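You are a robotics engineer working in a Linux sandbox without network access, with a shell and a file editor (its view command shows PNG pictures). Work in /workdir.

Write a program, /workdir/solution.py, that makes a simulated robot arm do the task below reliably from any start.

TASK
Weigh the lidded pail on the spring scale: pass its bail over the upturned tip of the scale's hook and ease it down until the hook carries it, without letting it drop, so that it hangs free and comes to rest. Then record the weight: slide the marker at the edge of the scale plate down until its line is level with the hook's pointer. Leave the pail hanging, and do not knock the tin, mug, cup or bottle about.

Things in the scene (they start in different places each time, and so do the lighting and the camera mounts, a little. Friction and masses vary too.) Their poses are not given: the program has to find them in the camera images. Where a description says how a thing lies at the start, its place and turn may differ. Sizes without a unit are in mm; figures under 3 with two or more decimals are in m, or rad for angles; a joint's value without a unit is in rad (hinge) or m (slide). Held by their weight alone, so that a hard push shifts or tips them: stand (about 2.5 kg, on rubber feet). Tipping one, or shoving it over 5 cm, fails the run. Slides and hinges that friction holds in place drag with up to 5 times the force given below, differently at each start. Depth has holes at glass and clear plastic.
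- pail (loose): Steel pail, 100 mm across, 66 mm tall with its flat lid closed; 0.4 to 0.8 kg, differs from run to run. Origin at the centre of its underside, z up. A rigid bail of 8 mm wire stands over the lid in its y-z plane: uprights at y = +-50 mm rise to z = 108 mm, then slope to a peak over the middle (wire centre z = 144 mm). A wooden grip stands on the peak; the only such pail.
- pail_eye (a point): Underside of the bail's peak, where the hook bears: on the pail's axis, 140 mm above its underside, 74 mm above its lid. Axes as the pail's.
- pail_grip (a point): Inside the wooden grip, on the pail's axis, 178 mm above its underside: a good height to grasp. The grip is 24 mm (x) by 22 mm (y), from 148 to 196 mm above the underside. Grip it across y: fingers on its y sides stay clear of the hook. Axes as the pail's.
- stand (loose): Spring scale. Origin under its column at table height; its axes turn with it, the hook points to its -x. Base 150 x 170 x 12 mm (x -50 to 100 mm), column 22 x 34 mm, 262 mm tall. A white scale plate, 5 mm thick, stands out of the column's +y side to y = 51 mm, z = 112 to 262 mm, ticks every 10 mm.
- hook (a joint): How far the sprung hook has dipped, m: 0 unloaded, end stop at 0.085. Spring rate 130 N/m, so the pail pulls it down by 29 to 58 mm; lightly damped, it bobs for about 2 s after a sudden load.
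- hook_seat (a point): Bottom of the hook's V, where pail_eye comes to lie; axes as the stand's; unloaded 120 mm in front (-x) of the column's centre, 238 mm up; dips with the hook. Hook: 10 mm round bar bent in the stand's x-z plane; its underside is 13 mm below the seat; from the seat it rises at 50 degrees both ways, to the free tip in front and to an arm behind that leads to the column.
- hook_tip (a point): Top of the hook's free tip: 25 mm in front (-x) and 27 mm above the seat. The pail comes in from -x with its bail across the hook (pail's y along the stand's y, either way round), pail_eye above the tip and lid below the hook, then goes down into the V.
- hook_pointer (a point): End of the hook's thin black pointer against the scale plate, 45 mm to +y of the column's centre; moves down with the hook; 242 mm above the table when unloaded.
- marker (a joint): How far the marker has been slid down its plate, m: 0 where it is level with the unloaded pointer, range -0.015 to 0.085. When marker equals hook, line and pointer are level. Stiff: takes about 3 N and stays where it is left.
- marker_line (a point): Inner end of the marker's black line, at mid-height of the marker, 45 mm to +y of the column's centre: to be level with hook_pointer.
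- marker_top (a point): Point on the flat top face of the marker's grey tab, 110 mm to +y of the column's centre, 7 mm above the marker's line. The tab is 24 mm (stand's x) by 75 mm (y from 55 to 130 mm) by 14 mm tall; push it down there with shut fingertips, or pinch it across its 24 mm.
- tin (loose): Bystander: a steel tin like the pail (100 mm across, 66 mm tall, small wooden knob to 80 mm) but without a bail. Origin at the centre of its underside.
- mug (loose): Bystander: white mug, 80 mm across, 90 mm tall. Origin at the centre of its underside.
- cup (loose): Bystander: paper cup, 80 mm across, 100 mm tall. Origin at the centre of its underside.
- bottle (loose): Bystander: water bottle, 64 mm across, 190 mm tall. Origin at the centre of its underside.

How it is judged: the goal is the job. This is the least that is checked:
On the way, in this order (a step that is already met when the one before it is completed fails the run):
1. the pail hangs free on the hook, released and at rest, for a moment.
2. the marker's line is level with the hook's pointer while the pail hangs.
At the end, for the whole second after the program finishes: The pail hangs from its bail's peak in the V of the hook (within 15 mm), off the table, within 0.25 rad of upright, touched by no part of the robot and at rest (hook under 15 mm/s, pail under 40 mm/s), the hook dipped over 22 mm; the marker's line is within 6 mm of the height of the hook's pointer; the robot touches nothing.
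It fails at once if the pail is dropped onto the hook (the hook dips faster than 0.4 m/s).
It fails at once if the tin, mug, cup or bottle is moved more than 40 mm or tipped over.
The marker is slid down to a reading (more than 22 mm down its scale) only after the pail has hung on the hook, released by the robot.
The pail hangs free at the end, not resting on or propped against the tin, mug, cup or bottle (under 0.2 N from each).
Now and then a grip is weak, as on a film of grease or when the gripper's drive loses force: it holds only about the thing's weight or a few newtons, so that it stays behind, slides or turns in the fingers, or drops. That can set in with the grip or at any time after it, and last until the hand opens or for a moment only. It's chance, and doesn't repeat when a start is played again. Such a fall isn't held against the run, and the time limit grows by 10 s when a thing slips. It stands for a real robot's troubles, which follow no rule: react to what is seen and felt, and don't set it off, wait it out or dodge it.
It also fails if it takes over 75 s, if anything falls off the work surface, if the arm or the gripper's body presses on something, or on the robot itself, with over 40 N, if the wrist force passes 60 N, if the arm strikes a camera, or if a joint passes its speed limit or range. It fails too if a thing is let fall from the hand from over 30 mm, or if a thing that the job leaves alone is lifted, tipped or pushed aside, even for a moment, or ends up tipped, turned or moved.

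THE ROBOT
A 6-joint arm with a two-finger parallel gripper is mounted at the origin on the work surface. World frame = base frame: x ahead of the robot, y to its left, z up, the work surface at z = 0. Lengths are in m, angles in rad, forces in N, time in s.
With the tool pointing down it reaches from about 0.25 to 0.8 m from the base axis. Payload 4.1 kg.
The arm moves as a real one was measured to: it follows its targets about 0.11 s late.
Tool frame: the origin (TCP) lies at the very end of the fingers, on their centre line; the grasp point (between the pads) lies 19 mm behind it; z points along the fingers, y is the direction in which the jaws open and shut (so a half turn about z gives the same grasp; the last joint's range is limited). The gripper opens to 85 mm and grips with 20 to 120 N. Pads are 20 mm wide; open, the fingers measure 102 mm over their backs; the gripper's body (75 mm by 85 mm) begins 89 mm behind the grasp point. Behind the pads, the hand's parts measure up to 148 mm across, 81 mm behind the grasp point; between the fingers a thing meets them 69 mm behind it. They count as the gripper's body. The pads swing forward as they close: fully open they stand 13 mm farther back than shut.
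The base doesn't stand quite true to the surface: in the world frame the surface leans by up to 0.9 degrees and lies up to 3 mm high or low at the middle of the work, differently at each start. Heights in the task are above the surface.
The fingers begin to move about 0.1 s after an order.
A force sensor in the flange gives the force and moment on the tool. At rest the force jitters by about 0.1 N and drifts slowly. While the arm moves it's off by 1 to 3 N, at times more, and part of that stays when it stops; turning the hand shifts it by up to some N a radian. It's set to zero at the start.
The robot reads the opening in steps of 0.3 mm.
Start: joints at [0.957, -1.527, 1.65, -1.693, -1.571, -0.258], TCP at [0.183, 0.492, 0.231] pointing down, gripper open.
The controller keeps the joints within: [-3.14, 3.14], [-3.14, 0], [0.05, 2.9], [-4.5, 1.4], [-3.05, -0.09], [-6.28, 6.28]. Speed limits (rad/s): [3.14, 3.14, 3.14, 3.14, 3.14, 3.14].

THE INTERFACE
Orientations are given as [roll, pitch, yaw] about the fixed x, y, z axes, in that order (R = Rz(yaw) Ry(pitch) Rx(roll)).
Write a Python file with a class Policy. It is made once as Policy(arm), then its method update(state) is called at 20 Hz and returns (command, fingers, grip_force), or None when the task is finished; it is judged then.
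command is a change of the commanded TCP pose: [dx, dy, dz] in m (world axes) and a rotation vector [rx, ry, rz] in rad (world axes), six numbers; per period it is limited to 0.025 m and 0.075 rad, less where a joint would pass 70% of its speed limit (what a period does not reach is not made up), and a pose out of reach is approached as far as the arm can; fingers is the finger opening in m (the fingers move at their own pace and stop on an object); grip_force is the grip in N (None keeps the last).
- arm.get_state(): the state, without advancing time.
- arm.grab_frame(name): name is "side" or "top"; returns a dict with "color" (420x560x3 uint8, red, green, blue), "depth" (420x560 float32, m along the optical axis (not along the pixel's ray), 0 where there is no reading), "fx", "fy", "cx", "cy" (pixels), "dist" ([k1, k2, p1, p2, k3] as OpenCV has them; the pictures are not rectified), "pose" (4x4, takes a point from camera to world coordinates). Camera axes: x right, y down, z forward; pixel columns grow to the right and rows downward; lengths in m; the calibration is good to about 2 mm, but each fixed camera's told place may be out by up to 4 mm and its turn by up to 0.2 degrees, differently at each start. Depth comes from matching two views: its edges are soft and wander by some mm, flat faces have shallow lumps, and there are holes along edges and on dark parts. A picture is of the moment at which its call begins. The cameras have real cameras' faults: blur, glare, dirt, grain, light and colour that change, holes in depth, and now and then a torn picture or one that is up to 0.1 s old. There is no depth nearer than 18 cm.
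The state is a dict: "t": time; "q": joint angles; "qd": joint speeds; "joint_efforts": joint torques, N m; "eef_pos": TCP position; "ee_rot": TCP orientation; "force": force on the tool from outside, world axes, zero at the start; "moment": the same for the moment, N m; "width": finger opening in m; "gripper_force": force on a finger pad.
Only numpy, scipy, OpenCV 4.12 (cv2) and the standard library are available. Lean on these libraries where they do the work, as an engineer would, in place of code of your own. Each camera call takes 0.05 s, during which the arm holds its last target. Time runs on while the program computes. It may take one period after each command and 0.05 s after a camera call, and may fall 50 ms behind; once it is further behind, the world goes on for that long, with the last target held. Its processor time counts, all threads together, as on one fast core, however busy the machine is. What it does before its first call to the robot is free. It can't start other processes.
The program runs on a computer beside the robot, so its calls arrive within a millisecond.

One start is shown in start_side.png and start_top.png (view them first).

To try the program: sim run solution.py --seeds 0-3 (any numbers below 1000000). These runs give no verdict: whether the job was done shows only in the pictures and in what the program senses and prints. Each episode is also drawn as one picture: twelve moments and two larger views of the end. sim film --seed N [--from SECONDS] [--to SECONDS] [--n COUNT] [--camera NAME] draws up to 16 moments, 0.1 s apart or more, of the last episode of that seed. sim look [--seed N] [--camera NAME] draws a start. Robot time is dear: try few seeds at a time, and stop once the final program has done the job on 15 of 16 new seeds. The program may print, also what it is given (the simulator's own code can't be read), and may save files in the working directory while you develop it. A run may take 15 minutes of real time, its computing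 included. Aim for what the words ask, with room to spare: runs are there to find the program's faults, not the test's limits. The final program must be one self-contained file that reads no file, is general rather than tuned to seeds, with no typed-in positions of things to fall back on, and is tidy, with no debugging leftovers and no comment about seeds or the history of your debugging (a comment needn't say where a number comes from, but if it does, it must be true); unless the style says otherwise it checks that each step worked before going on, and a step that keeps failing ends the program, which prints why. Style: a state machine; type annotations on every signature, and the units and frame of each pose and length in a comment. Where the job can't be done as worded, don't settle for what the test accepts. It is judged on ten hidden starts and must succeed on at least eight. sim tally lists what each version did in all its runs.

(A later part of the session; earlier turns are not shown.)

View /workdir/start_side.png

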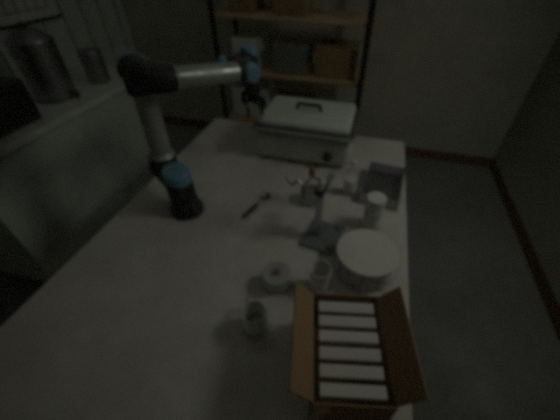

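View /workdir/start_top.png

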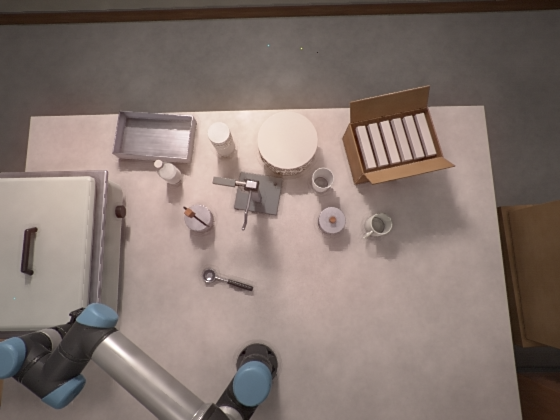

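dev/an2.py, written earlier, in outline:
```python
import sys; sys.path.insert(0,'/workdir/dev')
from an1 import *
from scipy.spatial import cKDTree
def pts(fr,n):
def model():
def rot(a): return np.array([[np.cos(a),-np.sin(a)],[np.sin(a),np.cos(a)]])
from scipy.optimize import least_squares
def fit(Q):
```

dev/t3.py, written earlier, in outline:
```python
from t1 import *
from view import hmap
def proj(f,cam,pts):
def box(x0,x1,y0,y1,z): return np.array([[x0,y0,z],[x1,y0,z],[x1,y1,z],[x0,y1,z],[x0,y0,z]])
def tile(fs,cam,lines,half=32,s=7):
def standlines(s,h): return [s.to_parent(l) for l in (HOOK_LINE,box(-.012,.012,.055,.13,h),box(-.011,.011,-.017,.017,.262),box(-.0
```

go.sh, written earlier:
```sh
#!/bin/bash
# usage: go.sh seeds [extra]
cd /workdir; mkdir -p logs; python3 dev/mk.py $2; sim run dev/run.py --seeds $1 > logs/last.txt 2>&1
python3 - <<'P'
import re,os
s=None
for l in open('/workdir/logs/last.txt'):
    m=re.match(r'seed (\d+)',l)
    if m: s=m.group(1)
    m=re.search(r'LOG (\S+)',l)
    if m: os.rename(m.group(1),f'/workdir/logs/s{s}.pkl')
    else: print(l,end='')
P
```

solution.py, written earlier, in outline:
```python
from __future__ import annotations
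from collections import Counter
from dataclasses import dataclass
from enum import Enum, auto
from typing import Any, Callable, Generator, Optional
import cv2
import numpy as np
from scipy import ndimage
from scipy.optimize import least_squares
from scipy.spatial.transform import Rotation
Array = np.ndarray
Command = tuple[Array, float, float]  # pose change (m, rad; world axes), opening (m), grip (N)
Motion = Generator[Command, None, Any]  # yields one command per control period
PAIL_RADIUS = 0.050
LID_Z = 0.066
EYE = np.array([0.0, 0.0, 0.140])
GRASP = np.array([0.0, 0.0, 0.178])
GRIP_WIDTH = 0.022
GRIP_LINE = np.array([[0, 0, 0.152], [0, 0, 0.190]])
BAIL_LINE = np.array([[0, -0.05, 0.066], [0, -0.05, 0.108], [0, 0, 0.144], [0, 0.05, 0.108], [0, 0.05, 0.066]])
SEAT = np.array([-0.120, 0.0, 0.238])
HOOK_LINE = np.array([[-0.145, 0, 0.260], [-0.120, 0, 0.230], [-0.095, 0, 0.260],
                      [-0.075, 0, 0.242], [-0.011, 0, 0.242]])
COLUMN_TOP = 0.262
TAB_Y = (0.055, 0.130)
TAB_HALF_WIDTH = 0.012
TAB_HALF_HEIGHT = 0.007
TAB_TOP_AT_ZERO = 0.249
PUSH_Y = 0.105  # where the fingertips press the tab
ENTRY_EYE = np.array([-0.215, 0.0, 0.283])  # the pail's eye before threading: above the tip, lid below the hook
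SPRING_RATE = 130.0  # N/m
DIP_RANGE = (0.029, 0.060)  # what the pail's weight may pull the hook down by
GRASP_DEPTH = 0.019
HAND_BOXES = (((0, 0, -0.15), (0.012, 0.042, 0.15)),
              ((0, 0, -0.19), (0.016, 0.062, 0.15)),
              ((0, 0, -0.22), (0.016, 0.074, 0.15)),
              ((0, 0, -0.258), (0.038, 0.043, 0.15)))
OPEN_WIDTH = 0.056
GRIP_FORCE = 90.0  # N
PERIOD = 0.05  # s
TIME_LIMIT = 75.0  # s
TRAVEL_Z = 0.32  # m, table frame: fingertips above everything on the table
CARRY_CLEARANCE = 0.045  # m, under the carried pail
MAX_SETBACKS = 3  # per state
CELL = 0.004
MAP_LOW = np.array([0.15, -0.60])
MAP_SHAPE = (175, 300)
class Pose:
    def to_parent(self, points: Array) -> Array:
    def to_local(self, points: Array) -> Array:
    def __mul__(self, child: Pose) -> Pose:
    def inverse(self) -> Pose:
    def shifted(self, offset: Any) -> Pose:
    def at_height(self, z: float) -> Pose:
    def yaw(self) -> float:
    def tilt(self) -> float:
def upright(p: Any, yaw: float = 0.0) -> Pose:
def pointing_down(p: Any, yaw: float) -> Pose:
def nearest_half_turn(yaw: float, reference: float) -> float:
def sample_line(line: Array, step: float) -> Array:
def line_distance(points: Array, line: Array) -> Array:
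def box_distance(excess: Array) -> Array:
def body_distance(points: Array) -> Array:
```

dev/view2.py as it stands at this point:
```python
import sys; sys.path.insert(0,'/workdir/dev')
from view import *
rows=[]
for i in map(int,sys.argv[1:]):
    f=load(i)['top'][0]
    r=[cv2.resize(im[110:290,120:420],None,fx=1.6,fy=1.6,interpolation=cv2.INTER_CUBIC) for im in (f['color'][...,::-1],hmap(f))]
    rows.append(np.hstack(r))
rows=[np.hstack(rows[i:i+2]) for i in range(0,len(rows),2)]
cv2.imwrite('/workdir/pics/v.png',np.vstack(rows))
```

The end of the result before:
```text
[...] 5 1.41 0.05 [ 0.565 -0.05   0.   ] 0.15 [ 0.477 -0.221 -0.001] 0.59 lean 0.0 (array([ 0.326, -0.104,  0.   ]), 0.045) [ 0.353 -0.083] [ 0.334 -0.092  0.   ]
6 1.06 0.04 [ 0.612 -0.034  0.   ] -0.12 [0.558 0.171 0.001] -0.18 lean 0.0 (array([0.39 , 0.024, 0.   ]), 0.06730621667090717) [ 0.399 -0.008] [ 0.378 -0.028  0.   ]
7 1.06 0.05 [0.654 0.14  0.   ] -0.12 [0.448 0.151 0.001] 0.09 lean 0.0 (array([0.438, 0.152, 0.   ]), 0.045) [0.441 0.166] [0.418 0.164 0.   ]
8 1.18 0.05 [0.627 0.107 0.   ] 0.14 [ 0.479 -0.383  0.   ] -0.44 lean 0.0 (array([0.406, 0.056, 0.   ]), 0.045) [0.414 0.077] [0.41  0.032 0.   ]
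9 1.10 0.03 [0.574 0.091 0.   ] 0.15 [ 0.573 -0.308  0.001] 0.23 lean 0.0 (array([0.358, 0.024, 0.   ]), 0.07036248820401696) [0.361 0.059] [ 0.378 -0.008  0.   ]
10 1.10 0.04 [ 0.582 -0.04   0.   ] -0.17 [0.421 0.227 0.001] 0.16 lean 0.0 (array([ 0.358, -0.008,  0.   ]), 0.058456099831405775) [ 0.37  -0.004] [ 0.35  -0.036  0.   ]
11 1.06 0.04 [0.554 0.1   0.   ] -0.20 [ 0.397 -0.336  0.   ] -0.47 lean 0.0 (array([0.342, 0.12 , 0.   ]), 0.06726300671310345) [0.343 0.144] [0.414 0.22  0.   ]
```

```bash
cd /workdir; time dev/go.sh 0-1
```

```text
seed 0: stopped at 39.23 s: the program stopped with an error, or used up its computing time (39.23 s, 0.12 s of it while the program computed)
  peaks (forces smoothed over 0.04 s; joint_speed as a share of its limit): {'wrist_N': 6.72, 'joint_speed': 0.5}
  printed:
    Traceback (most recent call last):
      File "/workdir/dev/run.py", line 847, in update
        pickle.dump(dict(log=s.log,frames=s.spy.frames,msgs=s.msgs,stand=pk(s.stand),grasp=pk(s.grasp),top=pk(s.top.table),side=pk(s.side.table),table=pk(s.hand.table)),open(name,'wb'))
        ~~~~~~~~~~~^^^^^^^^^^^^^^^^^^^^^^^^^^^^^^^^^^^^^^^^^^^^^^^^^^^^^^^^^^^^^^^^^^^^^^^^^^^^^^^^^^^^^^^^^^^^^^^^^^^^^^^^^^^^^^^^^^^^^^^^^^^^^^^^^^^^^^^^^^^^^^^^^^^^^^^^^^^^^^^^^^^^^^
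    OSError: [Errno 27] File too large
      0.0 s  FIND_SCALE
      0.1 s  GRASP
      6.7 s  felt weight 5.9 N
      6.7 s  CARRY
     11.1 s  INSPECT
     11.5 s  pail offset [ 2.5  2.7 -0.6] mm
     11.5 s  THREAD
     13.5 s  LOWER
     17.2 s  hook takes [4.7 0.8 6.2] N at 45 mm
     17.2 s  LET_GO
     18.7 s  FIND_PAIL
     20.4 s  READ
     22.7 s  hook 39.3 mm, marker 9.3 mm, pail at [-116.5    2.    58.6]
     22.7 s  SLIDE
     27.5 s  READ
     31.6 s  hook 39.7 mm, marker 28.7 mm, pail at [-117.     1.4   58.4]
     31.6 s  SLIDE
     36.1 s  READ
     38.9 s  hook 39.5 mm, marker 38.9 mm, pail at [-114.8   -2.4   58.5]
seed 1: stopped at 43.27 s: the program stopped with an error, or used up its computing time (43.27 s, 0.17 s of it while the program computed)
  peaks (forces smoothed over 0.04 s; joint_speed as a share of its limit): {'wrist_N': 12.21, 'joint_speed': 0.5}
  printed:
    Traceback (most recent call last):
      File "/workdir/dev/run.py", line 847, in update
        pickle.dump(dict(log=s.log,frames=s.spy.frames,msgs=s.msgs,stand=pk(s.stand),grasp=pk(s.grasp),top=pk(s.top.table),side=pk(s.side.table),table=pk(s.hand.table)),open(name,'wb'))
        ~~~~~~~~~~~^^^^^^^^^^^^^^^^^^^^^^^^^^^^^^^^^^^^^^^^^^^^^^^^^^^^^^^^^^^^^^^^^^^^^^^^^^^^^^^^^^^^^^^^^^^^^^^^^^^^^^^^^^^^^^^^^^^^^^^^^^^^^^^^^^^^^^^^^^^^^^^^^^^^^^^^^^^^^^^^^^^^^^
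    OSError: [Errno 27] File too large
      0.0 s  FIND_SCALE
      0.1 s  GRASP
      6.3 s  felt weight 6.5 N
      6.3 s  CARRY
      9.5 s  INSPECT
      9.9 s  pail offset [ 5.7  5.3 -0.7] mm
      9.9 s  THREAD
     12.0 s  LOWER
     15.9 s  hook takes [3.9 0.7 6.7] N at 50 mm
     15.9 s  LET_GO
     17.3 s  FIND_PAIL
     18.9 s  READ
     19.8 s  hook 39.7 mm, marker 2.6 mm, pail at [-129.     7.2   58.3]
     19.8 s  SLIDE
     24.7 s  READ
     29.7 s  READ failed: the pail does not come to rest
     29.7 s  FIND_PAIL
     29.8 s  READ
     33.1 s  READ failed: the pail does not come to rest
     33.1 s  FIND_PAIL
     33.2 s  READ
     34.4 s  hook 40.1 mm, marker 33.1 mm, pail at [-129.5    6.7   57.9]
     34.4 s  SLIDE
     38.6 s  READ
     43.0 s  hook 40.0 mm, marker 40.9 mm, pail at [-128.4    6.8   57.8]
seed 0 drawn, picture: /workdir/pics/film_14_0.png
seed 1 drawn, picture: /workdir/pics/film_14_1.png
2 run

real	7m44.614s
user	0m0.211s
sys	0m0.112s
```

View /workdir/pics/film_14_0.png

```bash
cd /workdir; ls -la logs; sim film --seed 1 --from 15 --to 19.5 --n 16
```

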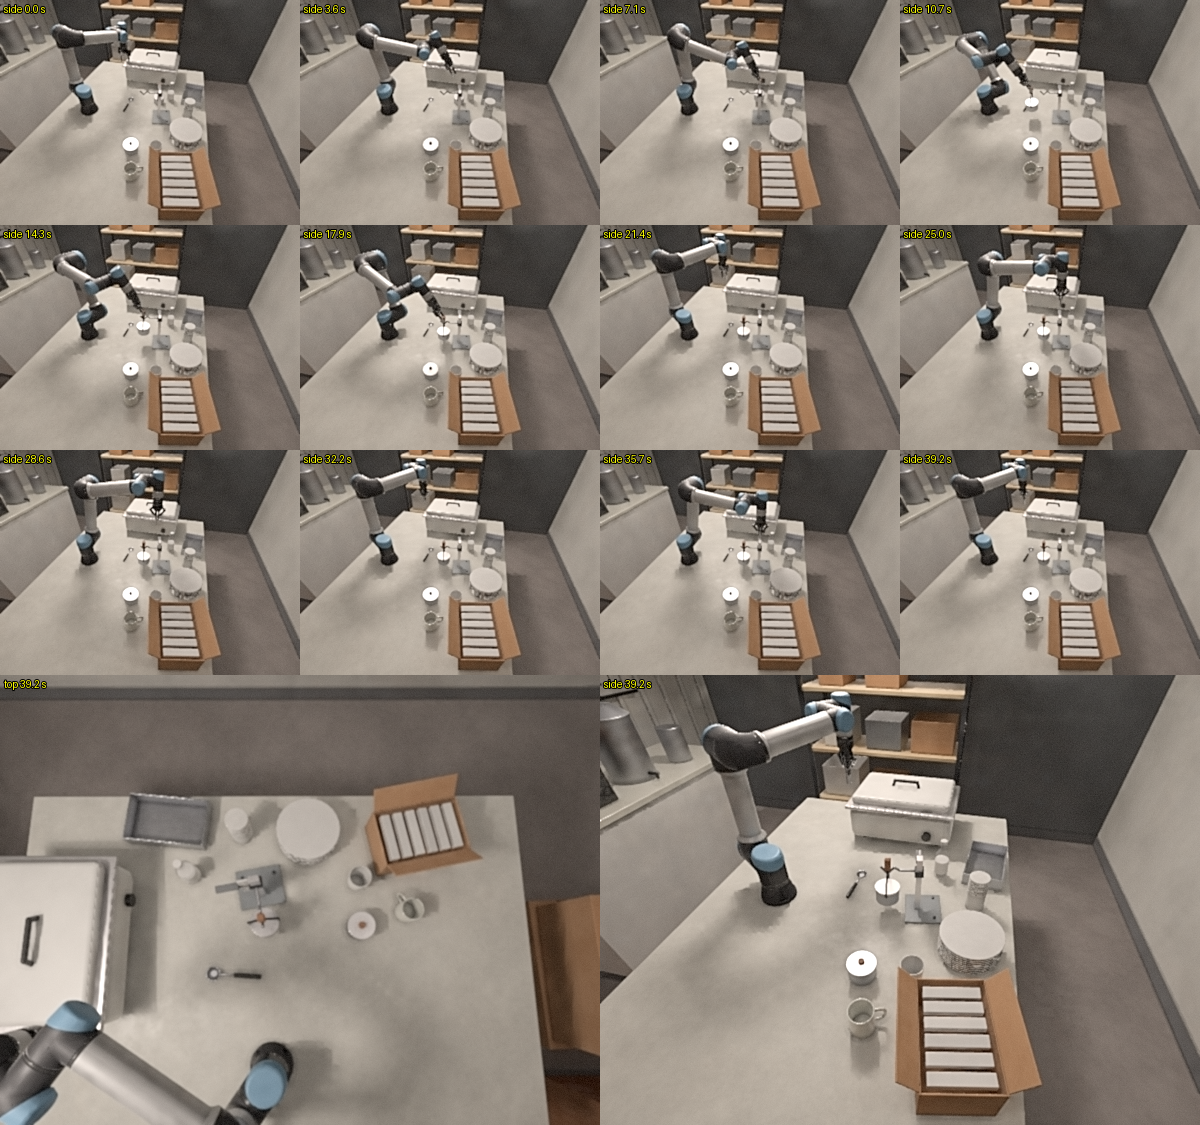

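```text
total 131084
drwxr-xr-x 2 agent agent     4096 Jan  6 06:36 .
drwxr-xr-x 6 agent agent     4096 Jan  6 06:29 ..
-rw-r--r-- 1 agent agent     3057 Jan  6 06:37 last.txt
-rw-r--r-- 1 agent agent 67108864 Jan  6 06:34 r217257491.pkl
-rw-r--r-- 1 agent agent 67108864 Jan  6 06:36 r217417849.pkl
picture: /workdir/pics/part_0_1.png
```

```bash
cd /workdir; cat > dev/rec.py <<'E'
import pickle,sys
for src,dst in (('r217257491','s0'),('r217417849','s1')):
    u=pickle._Unpickler(open(f'/workdir/logs/{src}.pkl','rb'))
    try: u.load()
    except Exception as e: pass
    st=u.metastack+[u.stack]
    log=[x for s in st for x in s if isinstance(x,list) and len(x)>100][0]
    frames=[x for s in st for x in s if isinstance(x,tuple) and len(x)==4 and x[0] in('top','side')]
    print(len(log),len(frames))
    pickle.dump(dict(log=log,frames=frames),open(f'/workdir/logs/{dst}.pkl','wb'))
E
python3 dev/rec.py; cat > dev/plot.py <<'E'
import pickle,sys,numpy as np,cv2
def plot(t,ys,names,marks,W=1800,H=230):
    im=np.full((H,W,3),255,np.uint8); ys=np.atleast_2d(ys); lo,hi=ys.min(),ys.max(); hi+=1e-9
    X=lambda v:((v-t[0])/(t[-1]-t[0])*(W-60)+55); Y=lambda v:(H-10-(v-lo)/(hi-lo)*(H-25))
    st=10**np.floor(np.log10((hi-lo)/3)); st*=2 if (hi-lo)/st>14 else 1
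    for v in np.arange(np.ceil(lo/st)*st,hi,st):
        cv2.line(im,(55,int(Y(v))),(W,int(Y(v))),(225,)*3); cv2.putText(im,'%.3g'%(round(v,6)),(0,int(Y(v))+4),0,.4,(0,0,0))
    for v in range(int(t[0])+1,int(t[-1])+1):
        cv2.line(im,(int(X(v)),0),(int(X(v)),H),(235,)*3); cv2.putText(im,str(v),(int(X(v)),H-1),0,.35,(0,0,0))
    for tm,n in marks: cv2.line(im,(int(X(tm)),0),(int(X(tm)),H),(120,)*3); cv2.putText(im,n,(int(X(tm)),22),0,.4,(90,90,90))
    for y,c in zip(ys,[(0,0,255),(0,160,0),(255,0,0),(0,0,0)]): cv2.polylines(im,[np.c_[X(t),Y(y)].astype(np.int32)],False,c,1,cv2.LINE_AA)
    cv2.putText(im,names,(60,10),0,.45,(0,0,0)); return im
if __name__=='__main__':
  out=[]
  for a in sys.argv[1:]:
    s,*r=a.split(':'); L=pickle.load(open(f'/workdir/logs/s{s}.pkl','rb'))['log']
    if r: L=[l for l in L if float(r[0])<=l[1]['t']<=float(r[1])]
    g=lambda k:np.array([l[1][k] for l in L]); t=g('t')
    marks=[(t[i],L[i][0]) for i in range(1,len(L)) if L[i][0]!=L[i-1][0]]
    out+=[plot(t,g('force').T,s+' force',marks,H=330),plot(t,g('moment').T,'moment',marks,H=170),plot(t,[np.array([l[3][2] for l in L]),g('width'),g('gripper_force')/1000],'z width gf',marks,H=170)]
    e=np.array([l[2] for l in L])-g('eef_pos'); still=np.abs(g('qd')).max(1)<0.003
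    print('static err mm',np.abs(e[still]).mean(0)*1e3,np.percentile(np.abs(e[still]),90,axis=0)*1e3)
  cv2.imwrite('/workdir/pics/v.png',np.vstack(out))
E
python3 dev/plot.py 0 1; rm logs/r*.pkl
```

View /workdir/pics/v.png

View /workdir/pics/part_0_1.png

```text
673 40
653 40
static err mm [0.18679894 0.06899284 0.32558818] [0.41774668 0.06711837 0.81089199]
static err mm [0.15678384 0.06028249 0.27076004] [0.49167649 0.12760167 0.82288827]
```

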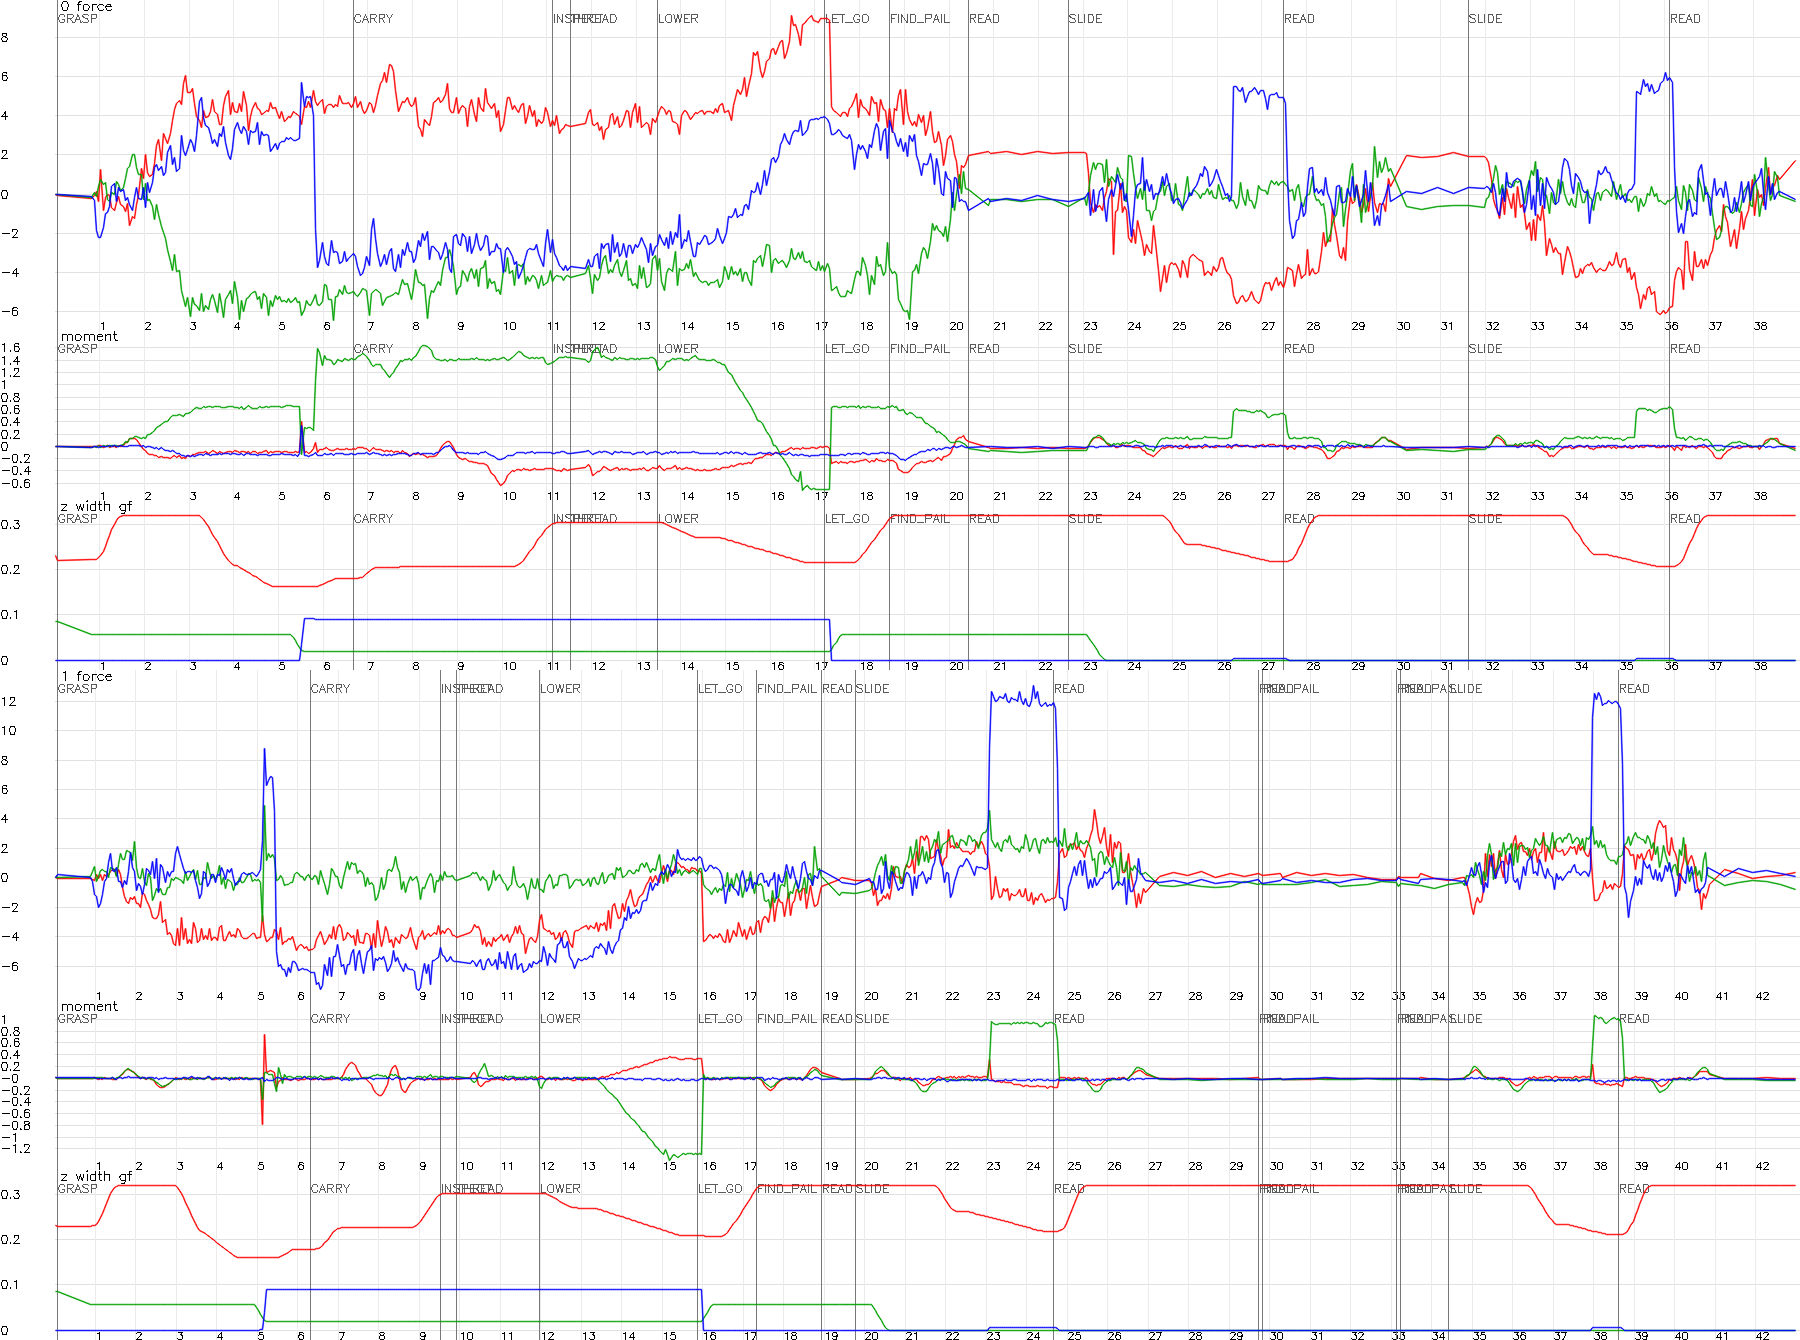

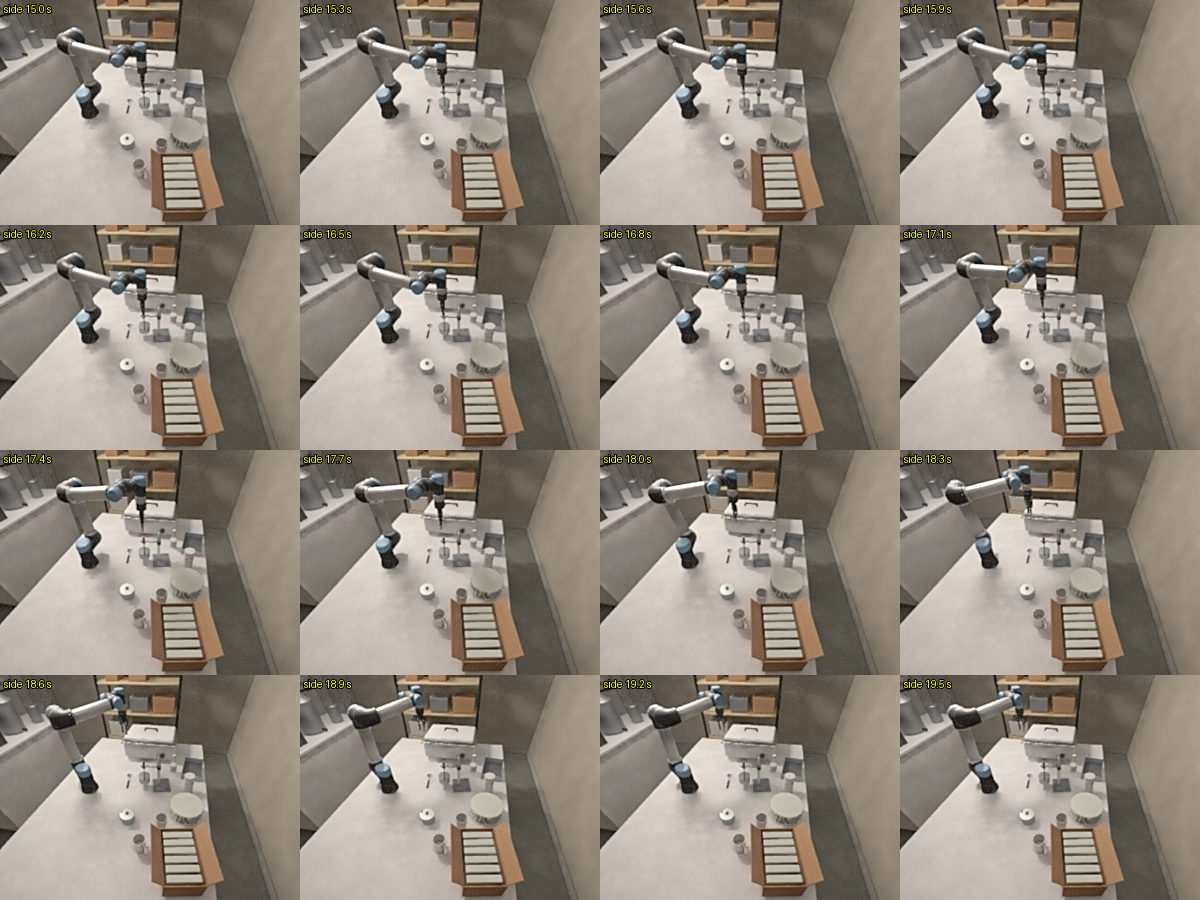

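```bash
cd /workdir/dev; cat > t5.py <<'E'
import sys; sys.path.insert(0,'/workdir')
import pickle,numpy as np,cv2
import solution as S
from an2 import scat
import t3
np.set_printoptions(precision=4,suppress=True,linewidth=200)
class Seq:
    def __init__(s): s.q=[]
    def grab_frame(s,n): return s.q.pop(0)
def look(cam,fs): cam.arm.q=list(fs); return cam.look(len(fs))
if __name__=='__main__':
  rows=[];tiles=[]
  for sd in (0,1):
    F=pickle.load(open(f'/workdir/logs/s{sd}.pkl','rb'))['frames']
    sel=lambda n,tags:[f[3] for f in F if f[0]==n and f[1] in tags]
    T,Sd=S.Camera(Seq(),'top'),S.Camera(Seq(),'side')
    t0,s0=look(T,sel('top',['FIND_SCALE'])),look(Sd,sel('side',['FIND_SCALE']))
    r=S.detect_stand([t0,s0]); h=S.measure_tab(t0,r); a=S.fit_stand(t0,r,h); b=S.fit_stand(s0,a,None)
    t1,s1=look(T,sel('top',['READ'])),look(Sd,sel('side',['FIND_PAIL']))
    im=[]
    for c0,c1,st in ((t0,t1,a),(s0,s1,b)):
        sets=[]
        for c,col in ((c0,(0,0,255)),(c1,(255,0,0))):
            l=st.to_local(c.points); m=(abs(l[:,1])<0.014)&(l[:,2]>0.05); sets.append((l[m],col))
            arm=(abs(l[:,1])<0.008)&(l[:,0]>-0.07)&(l[:,0]<-0.035)&(l[:,2]>0.17)
            print(sd,arm.sum(),np.percentile(l[arm,2],[25,50,75,90]))
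        im.append(scat(sets,(0,2),((-.2,.05),(.08,.28)),3600))
    rows.append(np.hstack(im))
    e=a*S.upright(S.SEAT-S.EYE-[0,0,.04]); p,_=S.fit_pail([t1],e,[0,1,2,3,4,5],True); print('pail',a.to_local(p.p),a.to_local(p.to_parent(S.EYE)),p.tilt,p.yaw-a.yaw)
    for cam,fs,st in ((T,sel('top',['READ']),a),):
        tiles.append(t3.tile(fs,type('c',(),dict(table=cam.table,shift=0))(),[st.to_parent(S.HOOK_LINE-[0,0,.044])]+t3.paillines(p),40,5)[:400,:800])
  cv2.imwrite('../pics/v.png',np.vstack(rows+[np.pad(np.hstack(tiles),((0,0),(0,200),(0,0)))]))
E
python3 t5.py
```

View /workdir/pics/v.png

```text
0 28 [0.2447 0.2475 0.2491 0.2502]
0 30 [0.1855 0.196  0.2024 0.2043]
0 3 [0.2426 0.2431 0.244  0.2445]
0 2 [0.196  0.1967 0.1973 0.1977]
pail [-0.1222  0.0001  0.0582] [-0.1194 -0.0005  0.1982] 0.02013862196242654 -0.06015451380334222
1 22 [0.2399 0.2473 0.2496 0.2506]
1 22 [0.1919 0.2004 0.2039 0.2056]
Traceback (most recent call last):
  File "/workdir/dev/t5.py", line 26, in <module>
    print(sd,arm.sum(),np.percentile(l[arm,2],[25,50,75,90]))
                       ~~~~~~~~~~~~~^^^^^^^^^^^^^^^^^^^^^^^^
IndexError: index -1 is out of bounds for axis 0 with size 0
```

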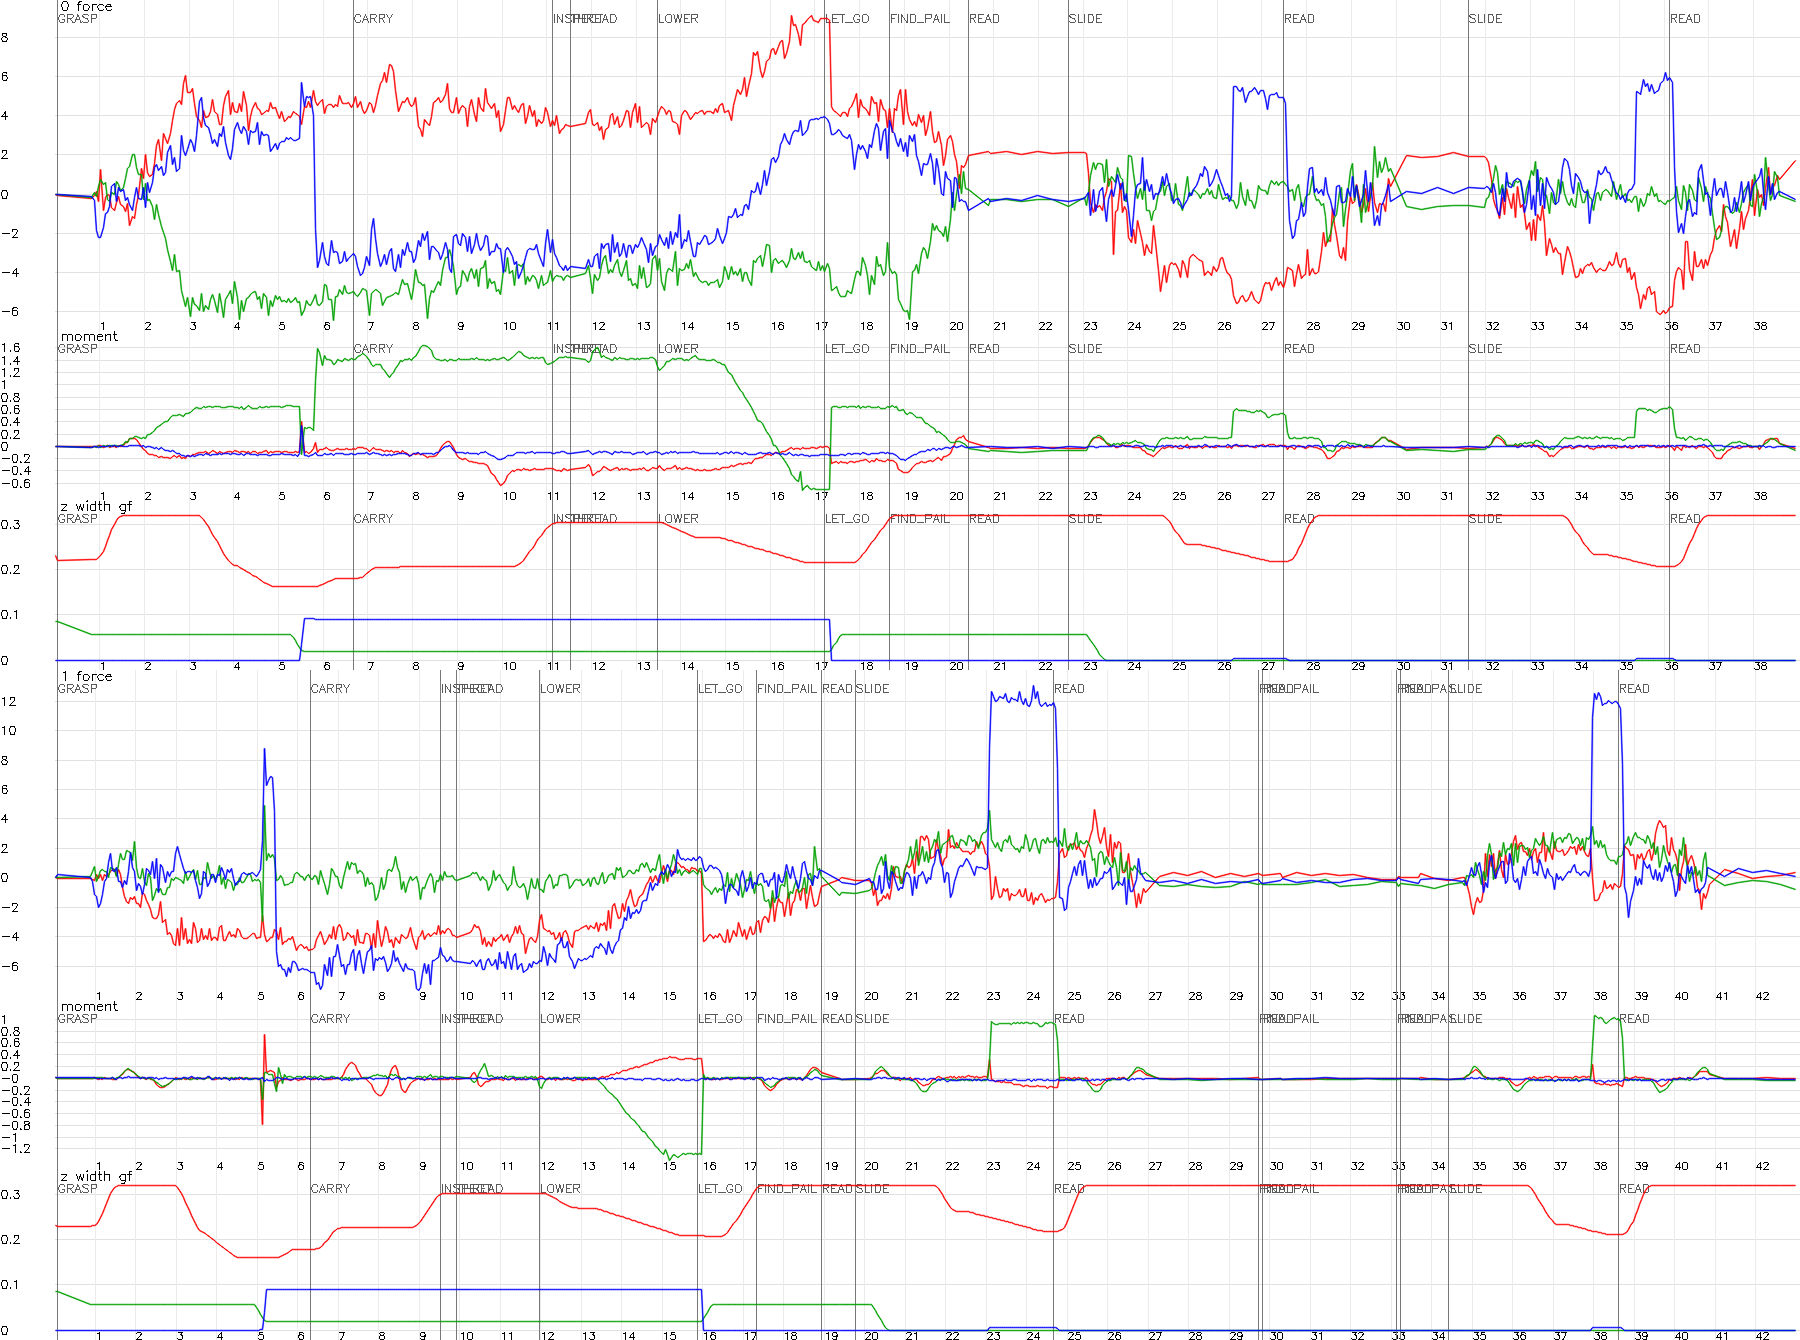

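```bash
cd /workdir/dev; sed -i 's/print(sd,arm.sum(),np.percentile(l\[arm,2\],\[25,50,75,90\]))/print(sd,arm.sum(),arm.any() and np.percentile(l[arm,2],[25,50,75,90]))/' t5.py; python3 t5.py
```

View /workdir/pics/v.png

```text
0 28 [0.2447 0.2475 0.2491 0.2502]
0 30 [0.1855 0.196  0.2024 0.2043]
0 3 [0.2426 0.2431 0.244  0.2445]
0 2 [0.196  0.1967 0.1973 0.1977]
pail [-0.1222  0.0001  0.0582] [-0.1194 -0.0005  0.1982] 0.02013862196242654 -0.06015451380334222
1 22 [0.2399 0.2473 0.2496 0.2506]
1 22 [0.1919 0.2004 0.2039 0.2056]
1 0 False
1 3 [0.1969 0.1973 0.1982 0.1987]
pail [-0.1227 -0.0023  0.058 ] [-0.1206 -0.0023  0.1979] 0.0143807425998858 0.01827181384437196
```

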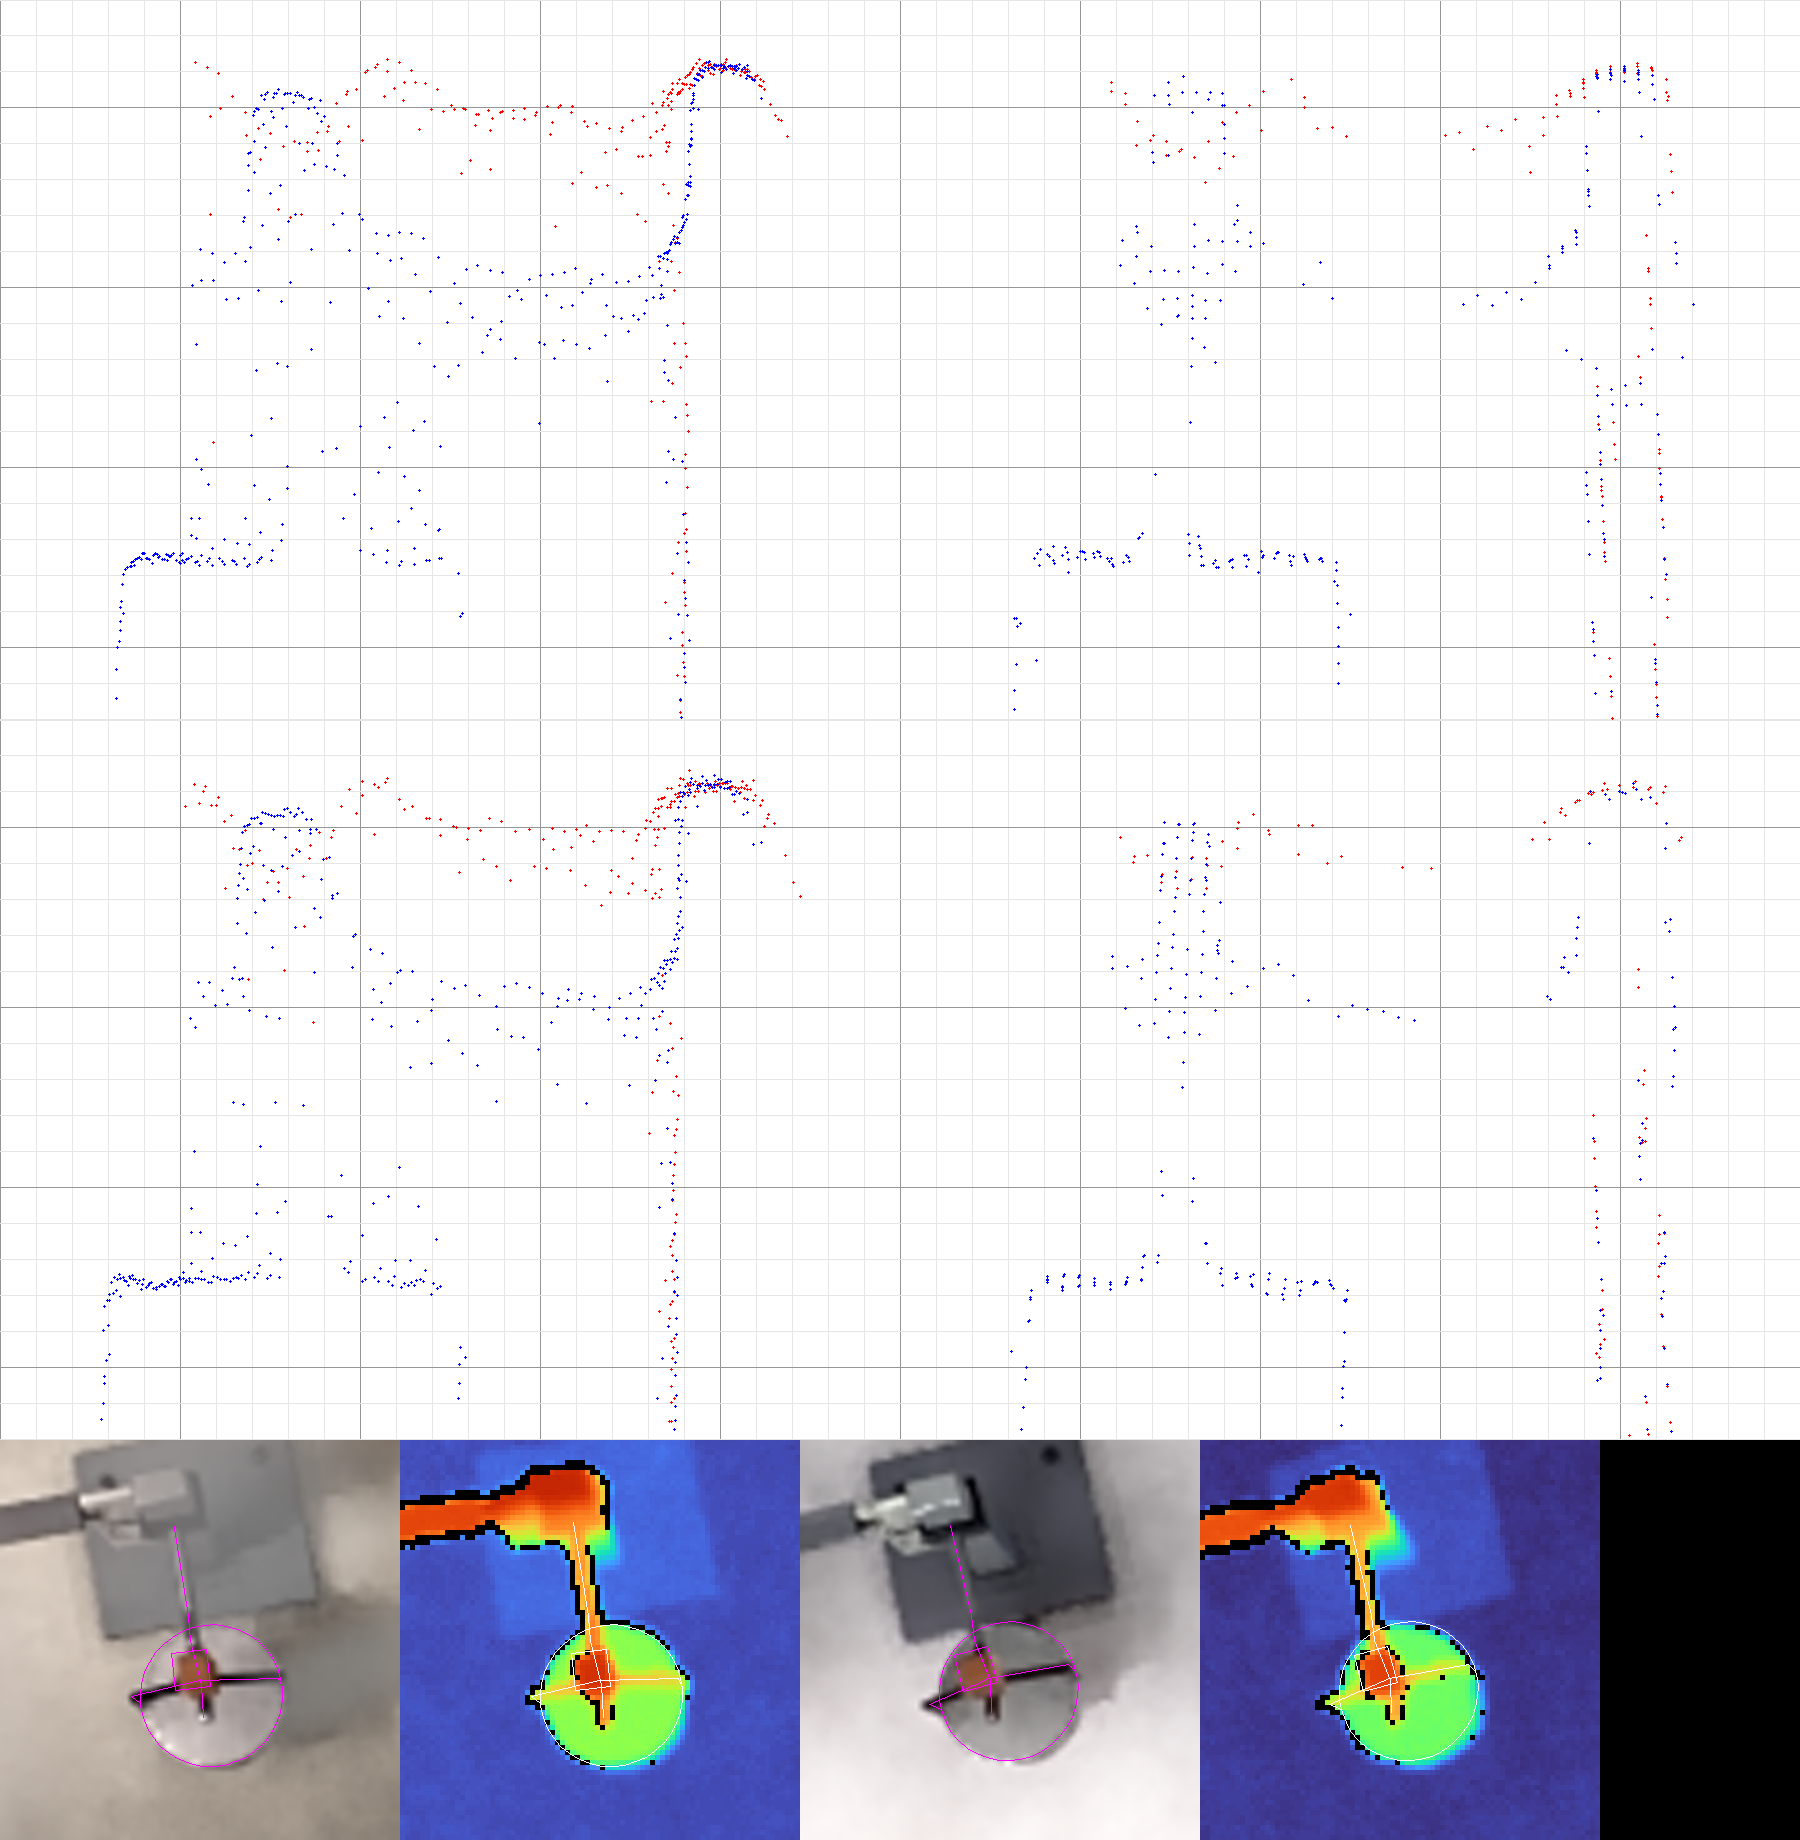

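```bash
cd /workdir/dev; cat > t6.py <<'E'
from t5 import *
for sd in (0,1):
    D=pickle.load(open(f'/workdir/logs/s{sd}.pkl','rb')); F=D['frames']
    sel=lambda n,tags:[f[3] for f in F if f[0]==n and f[1] in tags]
    T=S.Camera(Seq(),'top'); t0=look(T,sel('top',['FIND_SCALE']))
    r=S.detect_stand([t0]); h=S.measure_tab(t0,r); a=S.fit_stand(t0,r,h)
    fs=[f for f in F if f[0]=='top' and f[1] in('FIND_PAIL','READ')]
    cam=type('c',(),dict(table=T.table,shift=0))()
    c=t3.proj(fs[0][3],cam,a.to_parent(np.array([[-.12,0,.124]])))[0].round().astype(int)
    crop=lambda f:cv2.cvtColor(f['color'],cv2.COLOR_RGB2GRAY)[c[1]-19:c[1]+19,c[0]-19:c[0]+19].astype(np.float32)
    ref=np.mean([crop(f[3]) for f in fs],0)
    for f in fs:
        w=cv2.findTransformECC(ref,crop(f[3]),np.eye(2,3,dtype=np.float32),cv2.MOTION_TRANSLATION,(3,30,1e-4),None,3)
        cl=look(T,[f[3]]); p,n=S.fit_pail([cl],a*S.upright([-.12,0,.058]),[0,1,2],True)
        l=a.to_local(cl.points); m=(np.hypot(l[:,0]+.12,l[:,1])<.07)&(abs(l[:,2]-.124)<.015)
        print(sd,round(f[2],2),'ecc mm',(w[1][:,2]*3.5).round(2),round(w[0],3),'fit',(a.to_local(p.p)*1e3).round(1),n,'cent',(l[m].mean(0)*1e3).round(1))
    L=D['log']; g=lambda k,t0,t1:np.array([l[1][k] for l in L if t0<l[1]['t']<t1]).mean(0)
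    for (a0,a1,b0,b1) in (((16.8,17.3,17.4,17.8),(26.4,27.4,25.3,26.2)),((15.5,15.9,16.05,16.4),(23.2,24.6,22.2,23)))[sd]:
        print('dF',g('force',a0,a1)-g('force',b0,b1),'dM',g('moment',a0,a1)-g('moment',b0,b1))
E
python3 t6.py
```

```text
0 20.43 ecc mm [-0.07 -0.04] 1.0 fit [-120.4   -1.2   58.2] 213 cent [-128.3   -4.2  124.8]
0 20.43 ecc mm [-0.08  0.02] 1.0 fit [-119.9    0.2   58. ] 214 cent [-129.4   -3.6  124. ]
0 20.43 ecc mm [-0.01  0.03] 1.0 fit [-119.7    0.6   58.9] 229 cent [-128.7   -5.1  124.7]
0 20.43 ecc mm [-0.01  0.05] 1.0 fit [-119.3    0.9   58.6] 222 cent [-128.5   -3.6  124.7]
0 20.93 ecc mm [ 0.07 -0.05] 0.995 fit [-119.8    0.9   58.8] 211 cent [-129.4   -4.   124.4]
0 20.93 ecc mm [ 0.01 -0.  ] 1.0 fit [-119.6    1.    58.7] 207 cent [-128.    -4.9  125.1]
0 20.93 ecc mm [-0.01  0.03] 1.0 fit [-119.9    1.8   57.9] 209 cent [-129.6   -4.   124.4]
0 20.93 ecc mm [-0.03  0.03] 1.0 fit [-119.3    0.8   57.6] 205 cent [-129.1   -5.5  123.9]
0 20.93 ecc mm [-0.03  0.03] 1.0 fit [-120.3    1.8   58.7] 232 cent [-128.6   -4.8  124.7]
0 20.93 ecc mm [-0.03  0.01] 1.0 fit [-120.1    0.    59.1] 209 cent [-127.8   -4.1  125.1]
0 21.27 ecc mm [-0.02  0.01] 1.0 fit [-120.     0.2   57.9] 229 cent [-127.7   -4.8  124.1]
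0 21.27 ecc mm [-0.02  0.02] 1.0 fit [-119.8    0.3   59.1] 239 cent [-129.    -4.4  124.3]
0 21.27 ecc mm [ 0.02 -0.02] 1.0 fit [-119.4    1.1   58.9] 222 cent [-128.9   -5.4  124.8]
0 21.27 ecc mm [-0.    0.02] 1.0 fit [-120.8    0.7   58.3] 224 cent [-128.8   -4.8  124.5]
0 21.27 ecc mm [0.   0.02] 1.0 fit [-119.4    0.2   59.2] 213 cent [-128.2   -4.5  124.9]
0 21.27 ecc mm [-0.01  0.02] 1.0 fit [-119.1    0.4   58.5] 229 cent [-128.6   -4.3  124.4]
0 21.62 ecc mm [ 0.09 -0.03] 0.996 fit [-119.6    1.6   58.2] 213 cent [-129.4   -4.6  124.5]
0 21.62 ecc mm [-0.01  0.02] 1.0 fit [-118.9    0.4   57.1] 226 cent [-128.6   -4.3  123.5]
dF [4.7911 1.3483 0.7264] dM [ 0.2426 -1.3302 -0.0064]
dF [-1.4367 -0.014   4.5352] dM [0.0173 0.4173 0.0027]
1 18.92 ecc mm [-0.   -0.02] 1.0 fit [-119.8   -2.5   57.6] 221 cent [-132.    -6.3  123.7]
1 18.92 ecc mm [-0.02  0.04] 1.0 fit [-119.9   -1.9   58.2] 223 cent [-132.2   -6.3  124.8]
1 18.92 ecc mm [0.01 0.09] 0.999 fit [-120.2   -3.2   58.9] 226 cent [-131.6   -6.5  124.8]
1 18.92 ecc mm [ 0.2  -0.42] 0.988 fit [-120.8   -0.7   58.2] 210 cent [-132.8   -5.3  124.6]
1 19.42 ecc mm [0.   0.13] 0.999 fit [-119.3   -2.5   57.6] 243 cent [-132.8   -6.1  123.9]
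1 19.42 ecc mm [0.01 0.1 ] 0.999 fit [-120.4   -3.3   58.8] 235 cent [-133.2   -6.9  124.3]
1 19.42 ecc mm [0.02 0.12] 0.999 fit [-119.8   -3.    58.7] 237 cent [-132.6   -6.2  124.7]
1 19.42 ecc mm [0.   0.09] 0.999 fit [-120.4   -2.1   58.5] 221 cent [-132.3   -6.1  124.5]
1 19.42 ecc mm [-0.11  0.09] 0.999 fit [-121.7   -3.6   57.8] 207 cent [-133.    -6.7  123.8]
1 19.42 ecc mm [-0.06  0.12] 0.999 fit [-120.5   -2.7   58.1] 218 cent [-132.4   -5.7  124. ]
1 19.77 ecc mm [0.01 0.11] 0.999 fit [-119.1   -2.3   58.7] 219 cent [-131.4   -6.3  124.3]
1 19.77 ecc mm [ 0.08 -0.09] 0.999 fit [-120.3   -2.3   58.9] 235 cent [-132.3   -5.8  124.6]
1 19.77 ecc mm [0.02 0.12] 0.999 fit [-119.6   -1.4   57.8] 213 cent [-132.7   -6.3  123.8]
1 19.77 ecc mm [ 0.18 -0.74] 0.964 fit [-119.7   -2.4   58.7] 206 cent [-132.6   -6.3  125.1]
1 19.77 ecc mm [0.   0.13] 0.999 fit [-120.3   -3.1   58.2] 227 cent [-133.4   -5.5  124.1]
1 19.77 ecc mm [-0.    0.12] 0.999 fit [-120.1   -3.1   57.9] 197 cent [-133.8   -6.4  124. ]
1 26.92 ecc mm [0. 0.] 1.0 fit [-122.    -2.7   58.3] 216 cent [-133.1   -5.7  124.2]
1 26.92 ecc mm [-0.05  0.03] 1.0 fit [-122.    -2.8   57.8] 211 cent [-131.8   -5.8  123.9]
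dF [4.6032 1.2515 0.5897] dM [ 0.3403 -1.2845 -0.0145]
dF [-3.158  -0.2499 11.4189] dM [-0.1303  0.9584 -0.0058]
```

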